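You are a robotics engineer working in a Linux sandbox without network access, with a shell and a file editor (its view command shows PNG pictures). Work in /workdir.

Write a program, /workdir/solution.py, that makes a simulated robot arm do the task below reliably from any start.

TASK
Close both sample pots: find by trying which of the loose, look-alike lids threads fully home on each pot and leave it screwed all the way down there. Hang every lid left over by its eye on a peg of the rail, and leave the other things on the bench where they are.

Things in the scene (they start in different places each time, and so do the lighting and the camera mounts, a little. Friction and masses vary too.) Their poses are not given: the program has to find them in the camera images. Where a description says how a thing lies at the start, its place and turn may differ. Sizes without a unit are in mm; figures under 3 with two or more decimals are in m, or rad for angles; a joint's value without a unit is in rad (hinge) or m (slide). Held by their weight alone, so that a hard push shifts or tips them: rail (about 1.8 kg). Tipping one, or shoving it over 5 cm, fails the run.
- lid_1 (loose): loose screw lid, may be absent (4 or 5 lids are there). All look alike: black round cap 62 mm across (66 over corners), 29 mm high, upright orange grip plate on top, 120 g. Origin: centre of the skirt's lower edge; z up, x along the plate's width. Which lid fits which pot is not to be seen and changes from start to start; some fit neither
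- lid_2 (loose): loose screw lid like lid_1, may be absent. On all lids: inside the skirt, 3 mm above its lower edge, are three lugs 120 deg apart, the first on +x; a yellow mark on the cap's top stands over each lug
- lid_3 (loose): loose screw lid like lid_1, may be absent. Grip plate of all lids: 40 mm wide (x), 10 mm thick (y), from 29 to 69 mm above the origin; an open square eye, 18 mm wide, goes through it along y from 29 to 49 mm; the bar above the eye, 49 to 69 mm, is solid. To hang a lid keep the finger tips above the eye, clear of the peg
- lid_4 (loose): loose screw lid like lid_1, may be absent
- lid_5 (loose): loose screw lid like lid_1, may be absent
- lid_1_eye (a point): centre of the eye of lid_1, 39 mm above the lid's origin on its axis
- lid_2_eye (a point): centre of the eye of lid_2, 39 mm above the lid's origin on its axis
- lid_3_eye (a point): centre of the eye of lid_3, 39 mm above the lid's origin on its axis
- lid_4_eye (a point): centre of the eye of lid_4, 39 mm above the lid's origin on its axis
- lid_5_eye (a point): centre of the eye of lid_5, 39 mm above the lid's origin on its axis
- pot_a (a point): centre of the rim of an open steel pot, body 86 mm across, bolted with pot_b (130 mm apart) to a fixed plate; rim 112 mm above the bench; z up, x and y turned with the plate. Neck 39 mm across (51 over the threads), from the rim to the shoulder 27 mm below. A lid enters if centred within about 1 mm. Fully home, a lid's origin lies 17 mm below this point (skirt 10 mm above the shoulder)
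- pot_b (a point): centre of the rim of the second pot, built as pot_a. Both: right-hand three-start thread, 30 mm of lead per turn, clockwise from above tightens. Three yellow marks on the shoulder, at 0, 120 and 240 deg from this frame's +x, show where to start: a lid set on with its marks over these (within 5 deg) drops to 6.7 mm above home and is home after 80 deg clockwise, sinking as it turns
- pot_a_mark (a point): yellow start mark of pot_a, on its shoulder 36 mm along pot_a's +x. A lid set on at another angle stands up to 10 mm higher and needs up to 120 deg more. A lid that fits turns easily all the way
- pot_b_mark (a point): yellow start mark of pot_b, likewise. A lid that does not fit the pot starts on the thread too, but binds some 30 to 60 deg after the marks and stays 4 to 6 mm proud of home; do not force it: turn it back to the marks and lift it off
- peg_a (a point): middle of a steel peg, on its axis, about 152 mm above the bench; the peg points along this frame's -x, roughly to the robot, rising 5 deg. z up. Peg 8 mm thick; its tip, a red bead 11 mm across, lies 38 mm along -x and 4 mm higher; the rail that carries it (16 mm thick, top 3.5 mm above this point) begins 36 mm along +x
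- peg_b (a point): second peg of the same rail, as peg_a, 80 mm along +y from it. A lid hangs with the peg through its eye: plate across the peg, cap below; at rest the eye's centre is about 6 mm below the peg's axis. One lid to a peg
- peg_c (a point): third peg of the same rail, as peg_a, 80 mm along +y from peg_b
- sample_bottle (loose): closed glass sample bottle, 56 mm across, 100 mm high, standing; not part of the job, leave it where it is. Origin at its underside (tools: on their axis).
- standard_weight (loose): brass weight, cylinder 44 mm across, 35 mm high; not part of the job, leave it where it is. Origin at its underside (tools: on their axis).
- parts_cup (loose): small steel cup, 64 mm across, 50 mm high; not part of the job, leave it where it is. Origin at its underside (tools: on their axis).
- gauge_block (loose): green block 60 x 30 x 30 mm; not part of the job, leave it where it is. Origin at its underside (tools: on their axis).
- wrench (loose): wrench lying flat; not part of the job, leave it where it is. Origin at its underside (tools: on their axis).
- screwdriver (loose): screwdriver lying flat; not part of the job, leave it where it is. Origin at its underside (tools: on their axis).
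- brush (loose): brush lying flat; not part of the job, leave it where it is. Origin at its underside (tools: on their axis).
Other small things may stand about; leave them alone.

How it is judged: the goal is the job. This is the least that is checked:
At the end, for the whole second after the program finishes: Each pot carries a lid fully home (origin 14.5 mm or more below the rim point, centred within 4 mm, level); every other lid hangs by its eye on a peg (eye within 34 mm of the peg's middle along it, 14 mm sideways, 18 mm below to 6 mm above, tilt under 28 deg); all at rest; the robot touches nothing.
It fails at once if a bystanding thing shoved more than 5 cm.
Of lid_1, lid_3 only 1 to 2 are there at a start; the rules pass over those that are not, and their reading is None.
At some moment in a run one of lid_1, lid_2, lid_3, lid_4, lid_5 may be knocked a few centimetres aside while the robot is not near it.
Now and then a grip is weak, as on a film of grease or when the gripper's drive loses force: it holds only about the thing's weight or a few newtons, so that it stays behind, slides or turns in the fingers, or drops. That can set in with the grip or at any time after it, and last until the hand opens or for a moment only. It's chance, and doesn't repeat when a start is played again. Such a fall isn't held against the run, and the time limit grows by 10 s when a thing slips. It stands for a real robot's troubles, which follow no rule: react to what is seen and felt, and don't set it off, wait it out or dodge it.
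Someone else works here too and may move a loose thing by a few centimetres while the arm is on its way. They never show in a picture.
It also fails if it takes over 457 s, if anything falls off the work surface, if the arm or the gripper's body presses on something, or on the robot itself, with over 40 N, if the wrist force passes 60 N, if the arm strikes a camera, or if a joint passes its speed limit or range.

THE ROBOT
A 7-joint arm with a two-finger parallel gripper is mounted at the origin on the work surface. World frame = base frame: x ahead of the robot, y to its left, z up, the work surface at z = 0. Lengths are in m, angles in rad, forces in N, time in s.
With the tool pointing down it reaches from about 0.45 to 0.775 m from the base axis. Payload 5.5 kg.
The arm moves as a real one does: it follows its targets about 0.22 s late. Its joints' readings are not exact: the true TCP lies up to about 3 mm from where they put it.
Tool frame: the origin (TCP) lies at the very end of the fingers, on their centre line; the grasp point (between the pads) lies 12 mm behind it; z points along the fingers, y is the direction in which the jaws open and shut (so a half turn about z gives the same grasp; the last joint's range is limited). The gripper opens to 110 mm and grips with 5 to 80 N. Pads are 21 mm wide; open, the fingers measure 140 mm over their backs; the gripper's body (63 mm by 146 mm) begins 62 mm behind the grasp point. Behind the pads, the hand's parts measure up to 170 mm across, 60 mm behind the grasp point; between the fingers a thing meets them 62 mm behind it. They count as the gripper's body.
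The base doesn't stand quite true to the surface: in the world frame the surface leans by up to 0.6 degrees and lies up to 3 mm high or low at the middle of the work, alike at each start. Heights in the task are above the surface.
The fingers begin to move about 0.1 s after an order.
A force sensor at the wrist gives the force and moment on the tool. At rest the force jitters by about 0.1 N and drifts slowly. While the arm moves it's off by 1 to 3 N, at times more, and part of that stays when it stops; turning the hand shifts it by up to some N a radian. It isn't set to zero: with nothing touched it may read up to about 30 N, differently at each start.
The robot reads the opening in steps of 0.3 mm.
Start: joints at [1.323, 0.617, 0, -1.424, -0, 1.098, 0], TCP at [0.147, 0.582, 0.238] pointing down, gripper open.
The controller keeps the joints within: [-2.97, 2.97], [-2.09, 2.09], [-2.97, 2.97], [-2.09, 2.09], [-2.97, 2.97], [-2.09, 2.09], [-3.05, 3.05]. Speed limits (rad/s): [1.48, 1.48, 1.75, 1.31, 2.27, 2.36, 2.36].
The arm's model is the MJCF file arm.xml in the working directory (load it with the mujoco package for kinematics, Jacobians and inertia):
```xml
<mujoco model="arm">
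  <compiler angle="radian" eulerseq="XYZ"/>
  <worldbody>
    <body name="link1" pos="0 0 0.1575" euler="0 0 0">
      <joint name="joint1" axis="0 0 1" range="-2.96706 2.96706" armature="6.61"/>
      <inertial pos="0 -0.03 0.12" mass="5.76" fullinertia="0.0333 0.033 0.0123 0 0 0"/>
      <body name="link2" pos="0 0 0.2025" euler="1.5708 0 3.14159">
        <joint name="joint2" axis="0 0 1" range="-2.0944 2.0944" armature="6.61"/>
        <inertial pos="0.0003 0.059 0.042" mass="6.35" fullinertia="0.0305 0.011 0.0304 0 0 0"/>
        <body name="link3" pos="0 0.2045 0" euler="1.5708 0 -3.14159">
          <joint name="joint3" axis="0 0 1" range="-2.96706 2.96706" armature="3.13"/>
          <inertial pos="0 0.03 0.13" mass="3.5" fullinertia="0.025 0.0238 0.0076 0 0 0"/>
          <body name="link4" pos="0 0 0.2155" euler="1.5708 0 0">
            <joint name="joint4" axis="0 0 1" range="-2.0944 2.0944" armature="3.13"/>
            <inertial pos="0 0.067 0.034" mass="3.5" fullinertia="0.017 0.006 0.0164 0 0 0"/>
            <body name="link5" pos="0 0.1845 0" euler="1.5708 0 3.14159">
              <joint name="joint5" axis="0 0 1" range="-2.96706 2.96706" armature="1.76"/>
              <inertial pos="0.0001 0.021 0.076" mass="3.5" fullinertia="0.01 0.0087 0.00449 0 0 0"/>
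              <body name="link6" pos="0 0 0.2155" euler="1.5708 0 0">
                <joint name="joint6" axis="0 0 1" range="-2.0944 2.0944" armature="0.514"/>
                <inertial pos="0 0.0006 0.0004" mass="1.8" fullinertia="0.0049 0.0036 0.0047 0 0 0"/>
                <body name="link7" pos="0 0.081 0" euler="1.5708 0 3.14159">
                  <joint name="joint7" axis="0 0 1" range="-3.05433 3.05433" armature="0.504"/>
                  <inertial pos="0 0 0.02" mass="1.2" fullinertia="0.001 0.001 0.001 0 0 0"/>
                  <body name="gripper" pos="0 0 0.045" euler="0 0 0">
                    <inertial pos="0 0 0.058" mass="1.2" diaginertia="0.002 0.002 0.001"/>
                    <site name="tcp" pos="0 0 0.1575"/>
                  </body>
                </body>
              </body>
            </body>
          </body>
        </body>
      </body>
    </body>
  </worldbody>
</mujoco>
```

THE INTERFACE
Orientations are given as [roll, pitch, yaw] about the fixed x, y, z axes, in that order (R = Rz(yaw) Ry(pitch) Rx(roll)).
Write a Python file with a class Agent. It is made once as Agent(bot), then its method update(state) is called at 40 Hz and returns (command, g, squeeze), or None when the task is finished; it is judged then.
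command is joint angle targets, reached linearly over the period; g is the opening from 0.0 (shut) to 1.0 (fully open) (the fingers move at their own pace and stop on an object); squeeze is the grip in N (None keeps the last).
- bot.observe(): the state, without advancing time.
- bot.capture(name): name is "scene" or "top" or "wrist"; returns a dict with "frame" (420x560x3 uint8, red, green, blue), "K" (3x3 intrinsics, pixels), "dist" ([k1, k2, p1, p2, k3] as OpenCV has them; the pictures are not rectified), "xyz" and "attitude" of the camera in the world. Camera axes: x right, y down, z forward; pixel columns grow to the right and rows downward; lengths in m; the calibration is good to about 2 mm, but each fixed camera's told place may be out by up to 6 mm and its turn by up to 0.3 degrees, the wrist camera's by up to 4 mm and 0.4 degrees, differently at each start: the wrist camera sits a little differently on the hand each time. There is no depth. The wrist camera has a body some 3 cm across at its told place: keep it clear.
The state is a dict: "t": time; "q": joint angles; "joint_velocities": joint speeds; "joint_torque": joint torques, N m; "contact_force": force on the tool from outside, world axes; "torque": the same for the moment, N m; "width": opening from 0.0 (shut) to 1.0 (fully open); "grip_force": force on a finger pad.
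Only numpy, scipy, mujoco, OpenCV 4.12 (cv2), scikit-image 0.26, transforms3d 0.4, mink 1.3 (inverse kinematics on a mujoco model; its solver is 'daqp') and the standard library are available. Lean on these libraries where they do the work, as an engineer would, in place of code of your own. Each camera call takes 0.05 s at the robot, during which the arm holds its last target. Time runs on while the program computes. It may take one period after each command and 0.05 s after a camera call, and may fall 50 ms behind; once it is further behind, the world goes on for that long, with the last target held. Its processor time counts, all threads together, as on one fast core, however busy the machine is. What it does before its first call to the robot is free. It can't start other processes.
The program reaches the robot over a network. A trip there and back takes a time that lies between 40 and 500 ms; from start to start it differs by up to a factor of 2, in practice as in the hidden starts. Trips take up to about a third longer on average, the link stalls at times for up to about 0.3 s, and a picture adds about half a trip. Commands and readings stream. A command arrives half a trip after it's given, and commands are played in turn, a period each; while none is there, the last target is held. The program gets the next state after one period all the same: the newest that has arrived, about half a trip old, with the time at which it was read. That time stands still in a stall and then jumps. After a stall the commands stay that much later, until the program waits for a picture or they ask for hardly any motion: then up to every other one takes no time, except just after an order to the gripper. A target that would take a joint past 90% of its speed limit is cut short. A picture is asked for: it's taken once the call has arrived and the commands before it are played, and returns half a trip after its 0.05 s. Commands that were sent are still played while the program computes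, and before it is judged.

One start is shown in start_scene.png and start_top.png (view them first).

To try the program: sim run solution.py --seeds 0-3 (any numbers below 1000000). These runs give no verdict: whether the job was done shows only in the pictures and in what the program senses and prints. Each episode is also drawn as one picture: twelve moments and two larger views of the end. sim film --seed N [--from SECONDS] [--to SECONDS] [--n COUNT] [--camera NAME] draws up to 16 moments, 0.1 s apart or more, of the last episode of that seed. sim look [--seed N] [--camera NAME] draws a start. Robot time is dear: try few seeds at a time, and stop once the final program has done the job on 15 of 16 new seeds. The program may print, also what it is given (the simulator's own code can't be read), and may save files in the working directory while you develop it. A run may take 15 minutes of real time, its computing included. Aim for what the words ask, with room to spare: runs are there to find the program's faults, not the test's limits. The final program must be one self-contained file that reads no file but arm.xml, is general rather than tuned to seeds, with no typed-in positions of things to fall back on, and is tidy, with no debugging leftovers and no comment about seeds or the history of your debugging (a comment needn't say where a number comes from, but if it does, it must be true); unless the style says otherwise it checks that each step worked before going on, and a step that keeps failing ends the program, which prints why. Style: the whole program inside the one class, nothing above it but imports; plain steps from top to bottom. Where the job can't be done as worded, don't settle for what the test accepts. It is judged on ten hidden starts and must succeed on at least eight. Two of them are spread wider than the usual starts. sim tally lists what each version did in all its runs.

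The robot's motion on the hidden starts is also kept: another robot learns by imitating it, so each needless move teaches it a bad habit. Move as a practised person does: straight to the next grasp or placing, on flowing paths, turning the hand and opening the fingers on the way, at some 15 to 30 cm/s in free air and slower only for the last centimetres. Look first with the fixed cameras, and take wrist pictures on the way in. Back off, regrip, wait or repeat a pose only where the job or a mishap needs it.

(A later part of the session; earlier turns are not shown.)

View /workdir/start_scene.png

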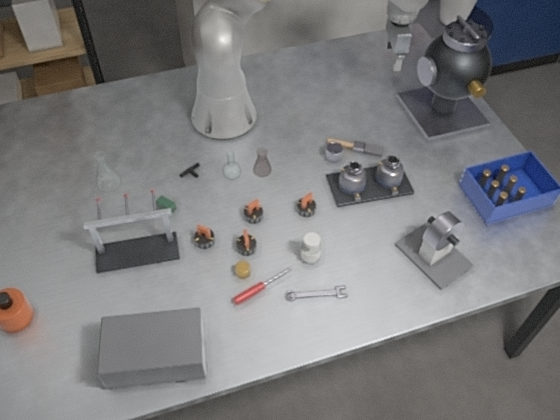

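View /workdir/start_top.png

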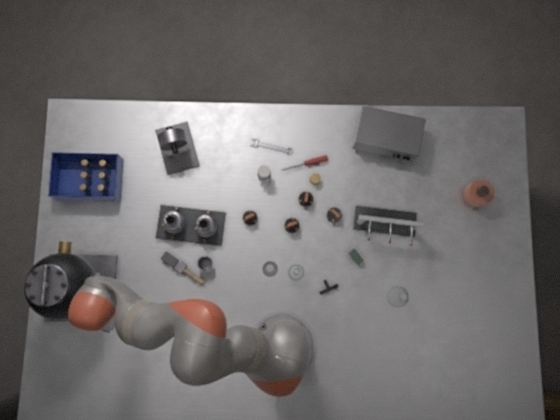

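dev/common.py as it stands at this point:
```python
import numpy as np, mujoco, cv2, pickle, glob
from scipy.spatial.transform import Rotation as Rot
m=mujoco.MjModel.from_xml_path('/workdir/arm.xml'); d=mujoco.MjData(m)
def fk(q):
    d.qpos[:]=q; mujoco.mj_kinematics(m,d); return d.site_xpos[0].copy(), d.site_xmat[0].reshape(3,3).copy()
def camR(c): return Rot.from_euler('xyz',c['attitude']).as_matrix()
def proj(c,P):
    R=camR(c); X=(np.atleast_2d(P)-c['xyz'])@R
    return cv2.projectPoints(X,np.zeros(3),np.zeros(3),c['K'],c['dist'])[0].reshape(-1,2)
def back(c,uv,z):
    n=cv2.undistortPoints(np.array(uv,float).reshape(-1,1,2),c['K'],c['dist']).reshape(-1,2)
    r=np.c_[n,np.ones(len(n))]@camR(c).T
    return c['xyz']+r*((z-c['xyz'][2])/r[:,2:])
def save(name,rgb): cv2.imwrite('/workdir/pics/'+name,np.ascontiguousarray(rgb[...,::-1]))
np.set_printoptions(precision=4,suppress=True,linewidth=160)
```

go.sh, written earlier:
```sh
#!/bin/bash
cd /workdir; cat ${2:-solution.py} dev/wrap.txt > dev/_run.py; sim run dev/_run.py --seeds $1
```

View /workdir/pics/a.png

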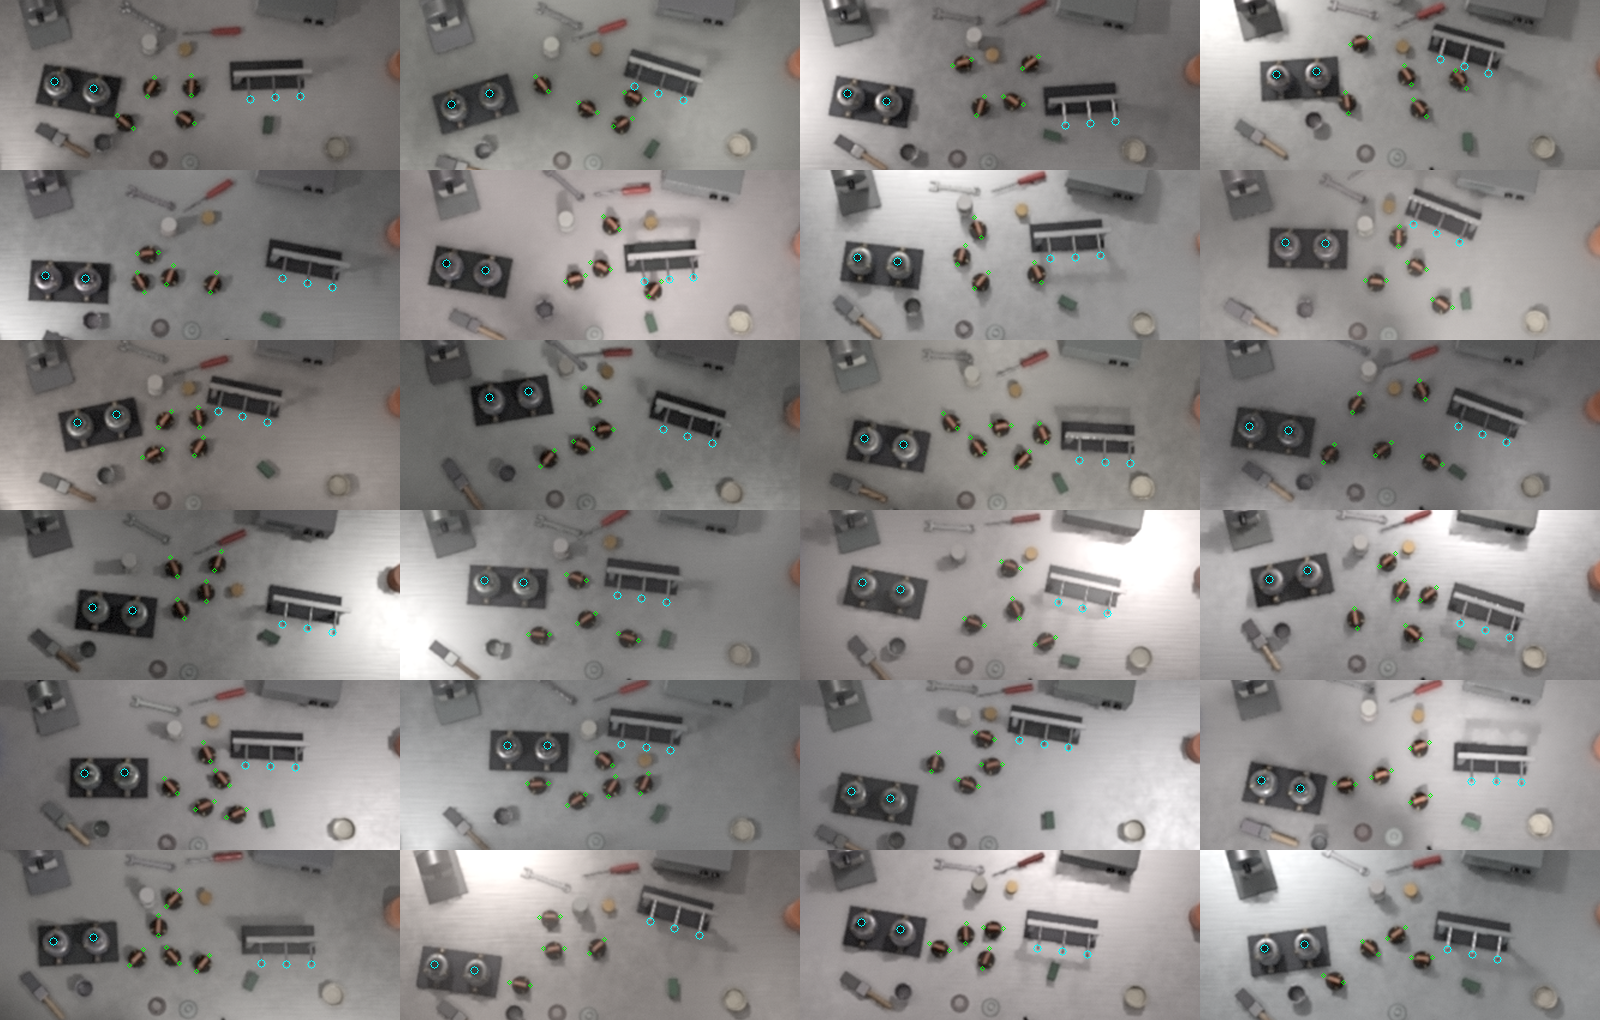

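```bash
cd /workdir; dev/go.sh 0
```

```text
seed 0: ran (38.7 s, 0.97 s of it while the program computed)
  peaks (forces smoothed over 0.04 s; joint_speed as a share of its limit): {'wrist_N': 41.9, 'joint_speed': 0.7}
  printed:
    score 1.713078 1.0317428
    score 1.684384 0.6295197
    potmarks [(0, 51), (1, 49), (3, 89), (4, 50), (5, 46)]
    pots [ 536.7269  318.7103  111.2074    0.6995   -0.7154 -184.5035    0.0002    0.0756   -0.2726   -0.7879   -0.6202   -0.1723] 1.9080945458364587
       fit [] [] 0.0967046682797445
       fit [(1, 48), (2, 50)] [ 0.1727 -0.0442 -0.1784 -0.0364] 0.22018837412706488
    lid [0.428  0.164  0.     0.     0.     0.8727] [ 0.4242  0.1609 -0.0002 -0.0005 -0.0001 -2.2745] [ 0.4237  0.1601 -0.0025 -0.0008 -0.0002 -2.2794] 0.31720561295326205
    held [0.    0.    0.052] 0.009860180995475113
    potmarks [(1, 59), (5, 53)]
    pots [ 535.4432  321.7355  111.0584   -3.2536   -1.1849 -185.9424   -3.2894   -2.0535   -0.8511    0.2892    4.3108    1.9339] 1.6618831954668707
       fit [(1, 47), (2, 45)] [ 1.713  -0.555   1.2667  0.9576] 0.6164319280304256
    hold [-2.7283  0.6186 51.7136] [-1.9503  0.0443  0.5461] 1.7776351695797927
    touch 0.003700000000000057 [0.0006 0.0002 0.0048] [-3.6059 -3.0773 33.2606]
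    turned [97.5    85.4272]
       fit [] [] 0.2793263911062979
       fit [(0, 53), (1, 46), (2, 45)] [ 0.0875 -0.5398  0.0141  0.0885  0.049   0.1999] 0.35760519076940794
    lid [ 0.544   0.08    0.      0.      0.     -0.3491] [ 0.5432  0.0736 -0.0003  0.0014  0.0003  2.5974] [ 0.5443  0.073  -0.0043  0.003  -0.0002  2.6008] 0.36398430743033144
    held [-0.      0.0002  0.052 ] 0.009860180995475113
    potmarks [(3, 90), (4, 53), (5, 46)]
    pots [ 536.5924  322.0095  111.0145   -1.5322   -3.4898 -198.562    -2.5106   -3.0699   -1.0245   -0.1254    3.8108   13.4656] 1.8620331343896919
       fit [(0, 47), (1, 39)] [ 0.7051 -0.1574  3.3869 -0.2276] 0.6999741462908731
    hold [-0.3106  2.9102 49.9534] [   3.2724    0.317  -179.6294] 0.9643569330309731
    touch 0.01730000000000001 [0.0005 0.0005 0.0191] [-0.2085  0.1146  3.2242]
    Stopped: rim
    saved /workdir/data/run_1799219603.52.pkl t 37.1167
seed 0 drawn, picture: /workdir/pics/film_26_0.png
1 run
```

```bash
cd /workdir; cat > dev/lg.py <<'E'
import sys; sys.path.insert(0,'/workdir')
from common import *
import os; os.chdir('/workdir')
def load(k=-1): 
    f=k if isinstance(k,str) else sorted(glob.glob('/workdir/data/run_*'))[k]
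    return pickle.load(open(f,'rb'))
def trace(log,t0,t1,n=4):
    f0=None
    for l in [l for l in log if t0<=l['st']['t']<=t1][::n]:
        st=l['st']; p,R=fk(st['q']); 
        if f0 is None: f0=st['contact_force']; m0=st['torque']
        s=''
        if l['dbg'] is not None and l['held'] is not None:
            home,yaw=l['dbg']; o=p+R@l['held'][:3,3]-home; pc,Rc=fk(l['q']); oc=pc+Rc@l['held'][:3,3]-home
            a=lambda R:np.degrees((yaw-np.arctan2(R[1,0],R[0,0])+np.pi)%(2*np.pi)-np.pi)
            s='cmd %5.1f %5.1f %5.1f a%5.1f | meas %5.1f %5.1f %5.1f a%5.1f'%(*oc*1e3,a(Rc),*o*1e3,a(R))
        print('%6.2f'%st['t'],s,'| F %5.1f %5.1f %5.1f'%tuple(st['contact_force']-f0),'M %6.3f %6.3f %6.3f'%tuple(st['torque']-m0),'w %.1f g %.0f'%(st['width']*110,st['grip_force']),l['w'][4:])
def sheet(pics,idx,name='a.png',cols=3):
    ims=[]
    for i in idx:
        im=pics[i][1]['frame'].copy(); cv2.putText(im,'%d %.1f %s'%(i,pics[i][4],pics[i][3][4:]),(5,410),0,.5,(255,255,0),1); ims.append(im)
    while len(ims)%cols: ims.append(ims[0]*0)
    save(name,np.vstack([np.hstack(ims[r:r+cols]) for r in range(0,len(ims),cols)]))
E
cd dev; python -c "
from lg import *
log,pics=load(); print([(p[4],p[3]) for p in pics]); trace(log,12.3,27.5,6); sheet(pics,range(2,8))"
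```

View /workdir/pics/a.png

```text
[(0.2667, 'job/survey'), (0.7417, 'job/survey'), (4.4333, 'job/look_at_pots'), (5.9667, 'job/pick'), (10.3917, 'job/try_on'), (26.9083, 'job/try_on'), (29.4583, 'job/pick'), (33.975, 'job/try_on')]
 12.30 cmd  -0.0  -0.0  19.0 a  0.0 | meas  -0.0  -0.0  19.1 a  0.0 | F   0.0   0.0   0.0 M  0.000  0.000  0.000 w 9.9 g 20 try_on/wait
 12.44 cmd  -0.0  -0.0  18.4 a  0.0 | meas  -0.0  -0.0  19.0 a  0.0 | F  -0.0   0.1   0.2 M  0.004  0.004  0.001 w 9.9 g 20 try_on/step
 12.61 cmd  -0.0  -0.0  17.8 a  0.0 | meas  -0.0  -0.0  19.0 a  0.0 | F   0.1  -0.0   0.2 M  0.007  0.006 -0.002 w 9.9 g 20 try_on/step
 12.72 cmd  -0.0  -0.0  17.2 a  0.0 | meas  -0.0  -0.0  18.9 a  0.0 | F   0.1   0.1   0.2 M  0.001  0.001 -0.003 w 9.9 g 20 try_on/step
 12.91 cmd  -0.0  -0.0  16.6 a  0.0 | meas  -0.0  -0.0  18.5 a  0.0 | F   0.2  -0.2   0.3 M -0.005 -0.004 -0.006 w 9.9 g 20 try_on/step
 13.03 cmd  -0.0  -0.0  16.0 a  0.0 | meas  -0.0  -0.0  18.1 a -0.0 | F   0.4  -0.4   0.3 M -0.004 -0.012 -0.007 w 9.9 g 20 try_on/step
 13.20 cmd  -0.0  -0.0  15.4 a  0.0 | meas  -0.0  -0.0  17.4 a -0.0 | F   0.3  -0.2   0.5 M -0.009 -0.008 -0.004 w 9.9 g 20 try_on/step
 13.35 cmd  -0.0  -0.0  14.8 a  0.0 | meas  -0.0  -0.0  16.8 a  0.0 | F   0.1  -0.4   0.3 M -0.013 -0.002 -0.002 w 9.9 g 20 try_on/step
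 13.51 cmd  -0.0  -0.0  14.2 a  0.0 | meas  -0.0  -0.0  16.2 a  0.0 | F  -0.2  -0.0   0.3 M -0.002  0.014  0.003 w 9.9 g 20 try_on/step
 13.66 cmd  -0.0  -0.0  13.6 a  0.0 | meas  -0.0  -0.0  15.6 a  0.0 | F   0.0  -0.5   0.1 M -0.010  0.010 -0.007 w 9.9 g 20 try_on/step
 13.78 cmd  -0.0  -0.0  13.0 a  0.0 | meas  -0.0  -0.0  15.1 a  0.0 | F   0.2  -0.2   0.2 M -0.000 -0.003  0.000 w 9.9 g 20 try_on/step
 13.94 cmd  -0.0  -0.0  12.4 a  0.0 | meas  -0.0  -0.0  14.4 a -0.0 | F  -0.2  -0.1   0.2 M -0.004  0.006 -0.000 w 9.9 g 20 try_on/step
 14.10 cmd  -0.0  -0.0  11.8 a  0.0 | meas  -0.0  -0.0  13.8 a  0.0 | F  -0.1   0.0   0.5 M  0.004  0.001 -0.003 w 9.9 g 20 try_on/step
 14.24 cmd  -0.0  -0.0  11.2 a  0.0 | meas  -0.0  -0.0  13.2 a -0.0 | F  -0.1  -0.1   0.4 M -0.001 -0.002  0.003 w 9.9 g 20 try_on/step
 14.41 cmd  -0.0  -0.0  10.6 a  0.0 | meas  -0.0  -0.0  12.6 a  0.0 | F   0.2  -0.3   0.3 M -0.010  0.001 -0.006 w 9.9 g 20 try_on/step
 14.56 cmd  -0.0  -0.0  10.0 a  0.0 | meas  -0.0  -0.0  12.0 a -0.0 | F   0.0  -0.5   0.3 M -0.025 -0.006 -0.002 w 9.9 g 20 try_on/step
 14.69 cmd  -0.0  -0.0   9.4 a  0.0 | meas   0.0  -0.0  11.4 a  0.0 | F   0.5  -0.3   0.4 M -0.035 -0.095 -0.007 w 9.9 g 20 try_on/step
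 14.86 cmd  -0.0  -0.0   8.8 a  0.0 | meas   0.1  -0.0  10.8 a  0.0 | F   1.1  -0.7   0.7 M -0.089 -0.272 -0.007 w 9.9 g 20 try_on/step
 15.01 cmd  -0.0  -0.0   8.2 a  0.0 | meas   0.2  -0.0  10.2 a  0.0 | F   1.8  -0.8   0.7 M -0.129 -0.454 -0.015 w 9.9 g 20 try_on/step
 15.15 cmd  -0.0  -0.0   7.6 a  0.0 | meas   0.2  -0.0   9.7 a  0.0 | F   1.7  -0.8   0.7 M -0.159 -0.502 -0.010 w 9.9 g 20 try_on/step
 15.30 cmd  -0.0  -0.0   7.0 a  0.0 | meas   0.2  -0.0   9.1 a  0.0 | F   2.1  -1.1   0.7 M -0.176 -0.521 -0.009 w 9.9 g 20 try_on/step
 15.46 cmd  -0.0  -0.0   6.4 a  0.0 | meas   0.2  -0.0   8.4 a  0.0 | F   2.1  -0.9   0.7 M -0.167 -0.518 -0.005 w 9.9 g 20 try_on/step
 15.58 cmd  -0.0  -0.0   5.8 a  0.0 | meas   0.2  -0.0   7.9 a  0.0 | F   2.2  -1.3   0.5 M -0.178 -0.525 -0.007 w 9.9 g 20 try_on/step
 15.77 cmd  -0.0  -0.0   5.2 a  0.0 | meas   0.2  -0.0   7.2 a  0.0 | F   2.6  -0.9   0.5 M -0.168 -0.539 -0.010 w 9.9 g 20 try_on/step
 15.91 cmd  -0.0  -0.0   4.6 a  0.0 | meas   0.2  -0.0   6.6 a  0.0 | F   2.2  -0.6   0.5 M -0.172 -0.535 -0.011 w 9.9 g 20 try_on/step
 16.06 cmd  -0.0  -0.0   4.0 a  0.0 | meas   0.2  -0.0   6.1 a  0.0 | F   2.4  -0.7   0.6 M -0.156 -0.541 -0.013 w 9.9 g 20 try_on/step
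 16.20 cmd  -0.0  -0.0   3.7 a  0.0 | meas   0.3  -0.0   5.6 a  0.0 | F   1.6  -1.2   5.7 M -0.196 -0.386 -0.024 w 9.9 g 20 try_on/wait
 16.36 cmd  -0.0  -0.0   3.7 a  0.0 | meas   0.4   0.1   5.3 a  0.0 | F  -0.4  -1.9  15.7 M -0.320  0.019 -0.059 w 9.9 g 20 try_on/wait
 16.51 cmd  -0.0  -0.0   3.7 a  0.0 | meas   0.5   0.1   5.0 a  0.0 | F  -2.3  -2.6  26.4 M -0.483  0.453 -0.099 w 9.9 g 20 try_on/wait
 16.66 cmd  -0.0  -0.0   3.7 a  0.0 | meas   0.6   0.2   4.8 a  0.0 | F  -3.5  -3.2  32.3 M -0.598  0.728 -0.112 w 9.9 g 20 try_on/wait
 16.81 cmd  -0.0  -0.0   3.7 a  0.0 | meas   0.6   0.2   4.8 a  0.0 | F  -3.7  -2.9  33.1 M -0.543  0.742 -0.130 w 9.9 g 20 try_on/wait
 16.95 cmd   0.0   0.0   3.7 a  0.0 | meas   0.7   0.2   4.8 a  0.0 | F  -3.6  -3.0  33.4 M -0.550  0.759 -0.136 w 9.9 g 20 try_on/move/step
 17.11 cmd  -0.0  -0.0   4.0 a  0.0 | meas   0.7   0.2   4.8 a  0.0 | F  -3.6  -2.9  33.6 M -0.544  0.760 -0.137 w 9.9 g 20 try_on/move/step
 17.25 cmd  -0.0  -0.0   5.2 a  0.0 | meas   0.7   0.2   4.8 a  0.0 | F  -3.8  -2.9  33.5 M -0.551  0.758 -0.139 w 9.9 g 20 try_on/move/step
 17.41 cmd  -0.0  -0.0   6.7 a  0.0 | meas   0.7   0.2   4.8 a  0.0 | F  -3.4  -2.9  32.6 M -0.545  0.732 -0.140 w 9.9 g 20 try_on/move/step
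 17.54 cmd  -0.0  -0.0   7.4 a  0.0 | meas   0.6   0.2   4.9 a  0.0 | F  -2.2  -2.3  24.6 M -0.401  0.443 -0.140 w 9.9 g 20 try_on/move/step
 17.68 cmd   0.0   0.0   7.5 a  0.0 | meas   0.5   0.1   5.3 a  0.0 | F   0.9  -0.6   8.0 M -0.066 -0.331 -0.072 w 9.9 g 20 try_on/move/step
 17.84 cmd   0.0   0.0   7.3 a  2.2 | meas   0.2  -0.0   6.2 a  0.0 | F   2.1  -0.4  -0.5 M -0.159 -0.526 -0.008 w 9.9 g 20 try_on/step
 18.00 cmd   0.0   0.0   7.1 a  4.5 | meas   0.2  -0.1   7.1 a  0.0 | F   2.3  -0.6  -0.1 M -0.165 -0.524 -0.001 w 9.9 g 20 try_on/step
 18.13 cmd   0.0   0.0   6.9 a  6.7 | meas   0.2  -0.1   7.4 a  0.2 | F   2.4  -0.5  -0.0 M -0.101 -0.542  0.004 w 9.9 g 20 try_on/step
 18.30 cmd   0.0   0.0   6.8 a  9.0 | meas   0.2  -0.0   7.4 a  1.8 | F   2.7  -0.9   0.4 M -0.119 -0.504 -0.006 w 9.9 g 20 try_on/step
 18.45 cmd   0.0   0.0   6.6 a 11.2 | meas   0.2  -0.0   7.2 a  3.9 | F   1.6  -0.7   0.6 M -0.088 -0.407 -0.001 w 9.9 g 20 try_on/step
 18.60 cmd   0.0   0.0   6.4 a 13.5 | meas   0.1  -0.0   7.0 a  6.0 | F   1.2  -0.3   0.2 M -0.079 -0.311 -0.001 w 9.9 g 20 try_on/step
 18.74 cmd   0.0   0.0   6.2 a 15.7 | meas   0.1  -0.0   6.8 a  8.1 | F   0.9  -0.5   0.4 M -0.055 -0.240  0.006 w 9.9 g 20 try_on/step
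 18.91 cmd   0.0   0.0   6.0 a 18.0 | meas   0.1  -0.0   6.6 a 10.6 | F   1.7  -0.6   0.1 M -0.058 -0.221  0.005 w 9.9 g 20 try_on/step
 19.04 cmd   0.0   0.0   5.8 a 20.2 | meas   0.1  -0.0   6.4 a 12.6 | F   1.1  -0.6   0.2 M -0.049 -0.216  0.003 w 9.9 g 20 try_on/step
 19.19 cmd   0.0   0.0   5.6 a 22.5 | meas   0.1  -0.0   6.3 a 14.8 | F   0.5   0.1   0.3 M -0.030 -0.200  0.017 w 9.9 g 20 try_on/step
 19.34 cmd   0.0   0.0   5.4 a 24.7 | meas   0.1  -0.0   6.1 a 17.1 | F   0.9  -0.5  -0.4 M -0.056 -0.233  0.018 w 9.9 g 20 try_on/step
 19.50 cmd   0.0   0.0   5.3 a 27.0 | meas   0.1  -0.0   5.9 a 19.4 | F   1.2  -0.2   0.3 M -0.080 -0.199  0.012 w 9.9 g 20 try_on/step
 19.65 cmd   0.0   0.0   5.1 a 29.2 | meas   0.1  -0.0   5.7 a 21.7 | F   1.1   0.1   0.7 M -0.084 -0.203  0.023 w 9.9 g 20 try_on/step
 19.80 cmd   0.0   0.0   4.9 a 31.5 | meas   0.0  -0.0   5.5 a 23.9 | F   0.5  -0.1   0.2 M -0.047 -0.085  0.014 w 9.9 g 20 try_on/step
 19.96 cmd   0.0   0.0   4.7 a 33.7 | meas  -0.0  -0.0   5.3 a 26.3 | F   0.3  -0.0   0.6 M  0.013 -0.003  0.018 w 9.9 g 20 try_on/step
 20.08 cmd   0.0   0.0   4.5 a 36.0 | meas  -0.0  -0.0   5.1 a 28.2 | F   0.3   0.5  -0.2 M  0.038  0.023  0.021 w 9.9 g 20 try_on/step
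 20.25 cmd   0.0   0.0   4.3 a 38.2 | meas  -0.0  -0.0   4.9 a 30.7 | F   0.2  -0.0  -0.1 M  0.023  0.032  0.022 w 9.9 g 20 try_on/step
 20.41 cmd   0.0   0.0   4.1 a 40.5 | meas  -0.0  -0.0   4.7 a 33.1 | F   0.4   0.1   0.2 M  0.020  0.022  0.019 w 9.9 g 20 try_on/step
 20.55 cmd   0.0   0.0   3.9 a 42.7 | meas  -0.0  -0.0   4.5 a 35.2 | F   0.6  -0.1   0.1 M  0.036  0.011  0.020 w 9.9 g 20 try_on/step
 20.71 cmd   0.0   0.0   3.8 a 45.0 | meas  -0.0  -0.0   4.3 a 37.6 | F   0.5   0.3  -0.3 M  0.049  0.022  0.027 w 9.9 g 20 try_on/step
 20.86 cmd   0.0   0.0   3.6 a 47.2 | meas  -0.0  -0.0   4.2 a 39.8 | F   0.4  -0.1   0.4 M  0.033  0.025  0.035 w 9.9 g 20 try_on/step
 21.01 cmd   0.0   0.0   3.4 a 49.5 | meas  -0.0  -0.0   4.0 a 41.9 | F   0.2   0.5   0.2 M  0.060  0.024  0.030 w 9.9 g 20 try_on/step
 21.14 cmd   0.0   0.0   3.2 a 51.7 | meas  -0.0  -0.0   3.8 a 43.8 | F   0.5   0.5   0.3 M  0.050  0.026  0.033 w 9.9 g 20 try_on/step
 21.30 cmd   0.0   0.0   3.0 a 54.0 | meas  -0.0  -0.0   3.6 a 46.2 | F   0.0   0.9  -0.0 M  0.061  0.044  0.036 w 9.9 g 20 try_on/step
 21.46 cmd   0.0   0.0   2.8 a 56.2 | meas  -0.0  -0.0   3.4 a 48.6 | F   0.2   0.7  -0.1 M  0.060  0.034  0.032 w 9.9 g 20 try_on/step
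 21.59 cmd   0.0   0.0   2.6 a 58.5 | meas  -0.0  -0.0   3.3 a 50.6 | F   0.6   0.3  -0.2 M  0.051  0.013  0.031 w 9.9 g 20 try_on/step
 21.74 cmd   0.0   0.0   2.4 a 60.7 | meas  -0.0  -0.0   3.1 a 52.8 | F   0.7   0.7   0.1 M  0.069  0.026  0.036 w 9.9 g 20 try_on/step
 21.91 cmd   0.0   0.0   2.3 a 63.0 | meas  -0.0  -0.0   2.9 a 55.3 | F   0.6   0.1   0.8 M  0.064  0.030  0.035 w 9.9 g 20 try_on/step
 22.04 cmd   0.0   0.0   2.1 a 65.2 | meas  -0.0  -0.0   2.7 a 57.3 | F   0.4   0.4   0.4 M  0.066  0.027  0.038 w 9.9 g 20 try_on/step
 22.15 cmd   0.0   0.0   1.9 a 67.5 | meas  -0.0  -0.0   2.6 a 58.9 | F   0.6   0.4  -0.1 M  0.068  0.023  0.044 w 9.9 g 20 try_on/step
 22.35 cmd   0.0   0.0   1.7 a 69.7 | meas  -0.0  -0.0   2.3 a 61.9 | F   0.5   0.7   0.2 M  0.074  0.024  0.037 w 9.9 g 20 try_on/step
 22.48 cmd   0.0   0.0   1.5 a 72.0 | meas  -0.0  -0.0   2.2 a 63.6 | F   0.6   0.4   0.1 M  0.079  0.021  0.040 w 9.9 g 20 try_on/step
 22.66 cmd   0.0   0.0   1.3 a 74.2 | meas  -0.0  -0.0   2.0 a 65.1 | F   0.5   0.2   0.2 M  0.067  0.030  0.045 w 9.9 g 20 try_on/step
 22.81 cmd   0.0   0.0   1.1 a 76.5 | meas  -0.0  -0.0   1.9 a 66.8 | F   0.7   0.8   0.2 M  0.101  0.020  0.038 w 9.9 g 20 try_on/step
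 22.96 cmd   0.0   0.0   0.9 a 78.7 | meas  -0.0  -0.0   1.7 a 69.0 | F   0.4   0.3   0.1 M  0.072  0.011  0.036 w 9.9 g 20 try_on/step
 23.11 cmd   0.0   0.0   0.8 a 81.0 | meas  -0.0  -0.0   1.5 a 71.2 | F   0.4   0.2   0.4 M  0.071  0.022  0.036 w 9.9 g 20 try_on/step
 23.26 cmd   0.0   0.0   0.6 a 83.2 | meas  -0.0  -0.0   1.3 a 73.4 | F   0.3   0.6   0.4 M  0.094  0.025  0.042 w 9.9 g 20 try_on/step
 23.40 cmd   0.0   0.0   0.4 a 85.5 | meas  -0.0  -0.0   1.2 a 75.6 | F   0.7   0.4   0.2 M  0.081  0.022  0.049 w 9.9 g 20 try_on/step
 23.54 cmd   0.0   0.0   0.2 a 87.7 | meas  -0.0  -0.0   1.0 a 77.7 | F   1.1   0.5   0.2 M  0.088  0.016  0.040 w 9.9 g 20 try_on/step
 23.71 cmd   0.0   0.0   0.0 a 90.0 | meas  -0.0  -0.0   0.8 a 80.2 | F   0.3  -0.0   0.4 M  0.081  0.014  0.042 w 9.9 g 20 try_on/step
 23.84 cmd   0.0   0.0  -0.2 a 92.2 | meas  -0.0  -0.0   0.6 a 82.2 | F   1.1   0.4   0.2 M  0.101  0.011  0.048 w 9.9 g 20 try_on/step
 24.01 cmd   0.0   0.0  -0.4 a 94.5 | meas  -0.0  -0.0   0.4 a 84.7 | F   0.7   0.4  -0.0 M  0.102  0.014  0.042 w 9.9 g 20 try_on/step
 24.06 cmd   0.0   0.0  -0.6 a 96.7 | meas  -0.0  -0.0   0.3 a 85.4 | F   0.8   0.4  -0.5 M  0.100  0.014  0.042 w 9.9 g 20 try_on/step
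 24.31 cmd   0.0   0.0  -0.6 a 97.5 | meas  -0.0  -0.0   0.0 a 89.2 | F   1.0  -0.1   0.3 M  0.093  0.010  0.042 w 9.9 g 20 try_on/wait
 24.46 cmd   0.0   0.0  -0.6 a 97.5 | meas  -0.0  -0.0  -0.2 a 91.4 | F   0.3   0.1   0.1 M  0.103  0.019  0.041 w 9.9 g 20 try_on/wait
 24.60 cmd   0.0   0.0  -0.6 a 97.5 | meas  -0.0  -0.0  -0.3 a 93.2 | F   0.8   0.7   0.6 M  0.123  0.005  0.044 w 9.9 g 20 try_on/wait
 24.74 cmd   0.0   0.0  -0.6 a 97.5 | meas  -0.0  -0.0  -0.5 a 95.1 | F   0.2   0.1   0.3 M  0.115  0.017  0.044 w 9.9 g 20 try_on/wait
 24.90 cmd   0.0   0.0  -0.6 a 97.5 | meas  -0.0  -0.0  -0.6 a 96.8 | F   0.6   0.4   0.1 M  0.115  0.011  0.040 w 9.9 g 20 try_on/wait
 25.06 cmd   0.0   0.0  -0.6 a 97.5 | meas  -0.0  -0.0  -0.6 a 97.3 | F   1.0   0.2   0.1 M  0.113  0.007  0.044 w 9.9 g 20 try_on/wait
 25.18 cmd   0.0   0.0  -0.6 a 97.5 | meas  -0.0  -0.0  -0.7 a 97.5 | F   0.9   0.2   0.1 M  0.116  0.011  0.050 w 9.9 g 20 try_on/wait
 25.35  | F   0.8   0.3  -0.0 M  0.110  0.006  0.044 w 9.9 g 20 try_on/wait
 25.51  | F   0.9   0.2   0.1 M  0.101  0.015  0.037 w 9.9 g 20 try_on/wait
 25.66  | F   1.0   0.4   0.9 M  0.119  0.006  0.042 w 28.7 g 0 try_on/wait
 25.80  | F   0.8   0.3   1.0 M  0.118  0.009  0.050 w 39.4 g 0 try_on/move/step
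 25.94  | F   0.9   0.2   0.9 M  0.119  0.003  0.045 w 40.0 g 0 try_on/move/step
 26.11  | F   1.0   0.2   1.1 M  0.122  0.005  0.046 w 40.0 g 0 try_on/move/step
 26.26  | F   0.8   0.2  -0.0 M  0.120  0.015  0.045 w 40.0 g 0 try_on/move/step
 26.38  | F   0.7  -0.7  -0.2 M  0.111  0.014  0.029 w 40.0 g 0 try_on/move/step
 26.92  | F   0.8   0.4   1.3 M  0.112  0.008  0.043 w 40.0 g 0 pick/travel/move/step
 26.92  | F   0.8   0.4   1.3 M  0.112  0.008  0.043 w 40.0 g 0 pick/travel/move/step
 27.26  | F   1.2   0.5   0.8 M  0.130  0.003  0.051 w 40.0 g 0 pick/travel/move/step
 27.38  | F   1.1   0.6   0.8 M  0.127 -0.004  0.049 w 40.0 g 0 pick/travel/move/step
```

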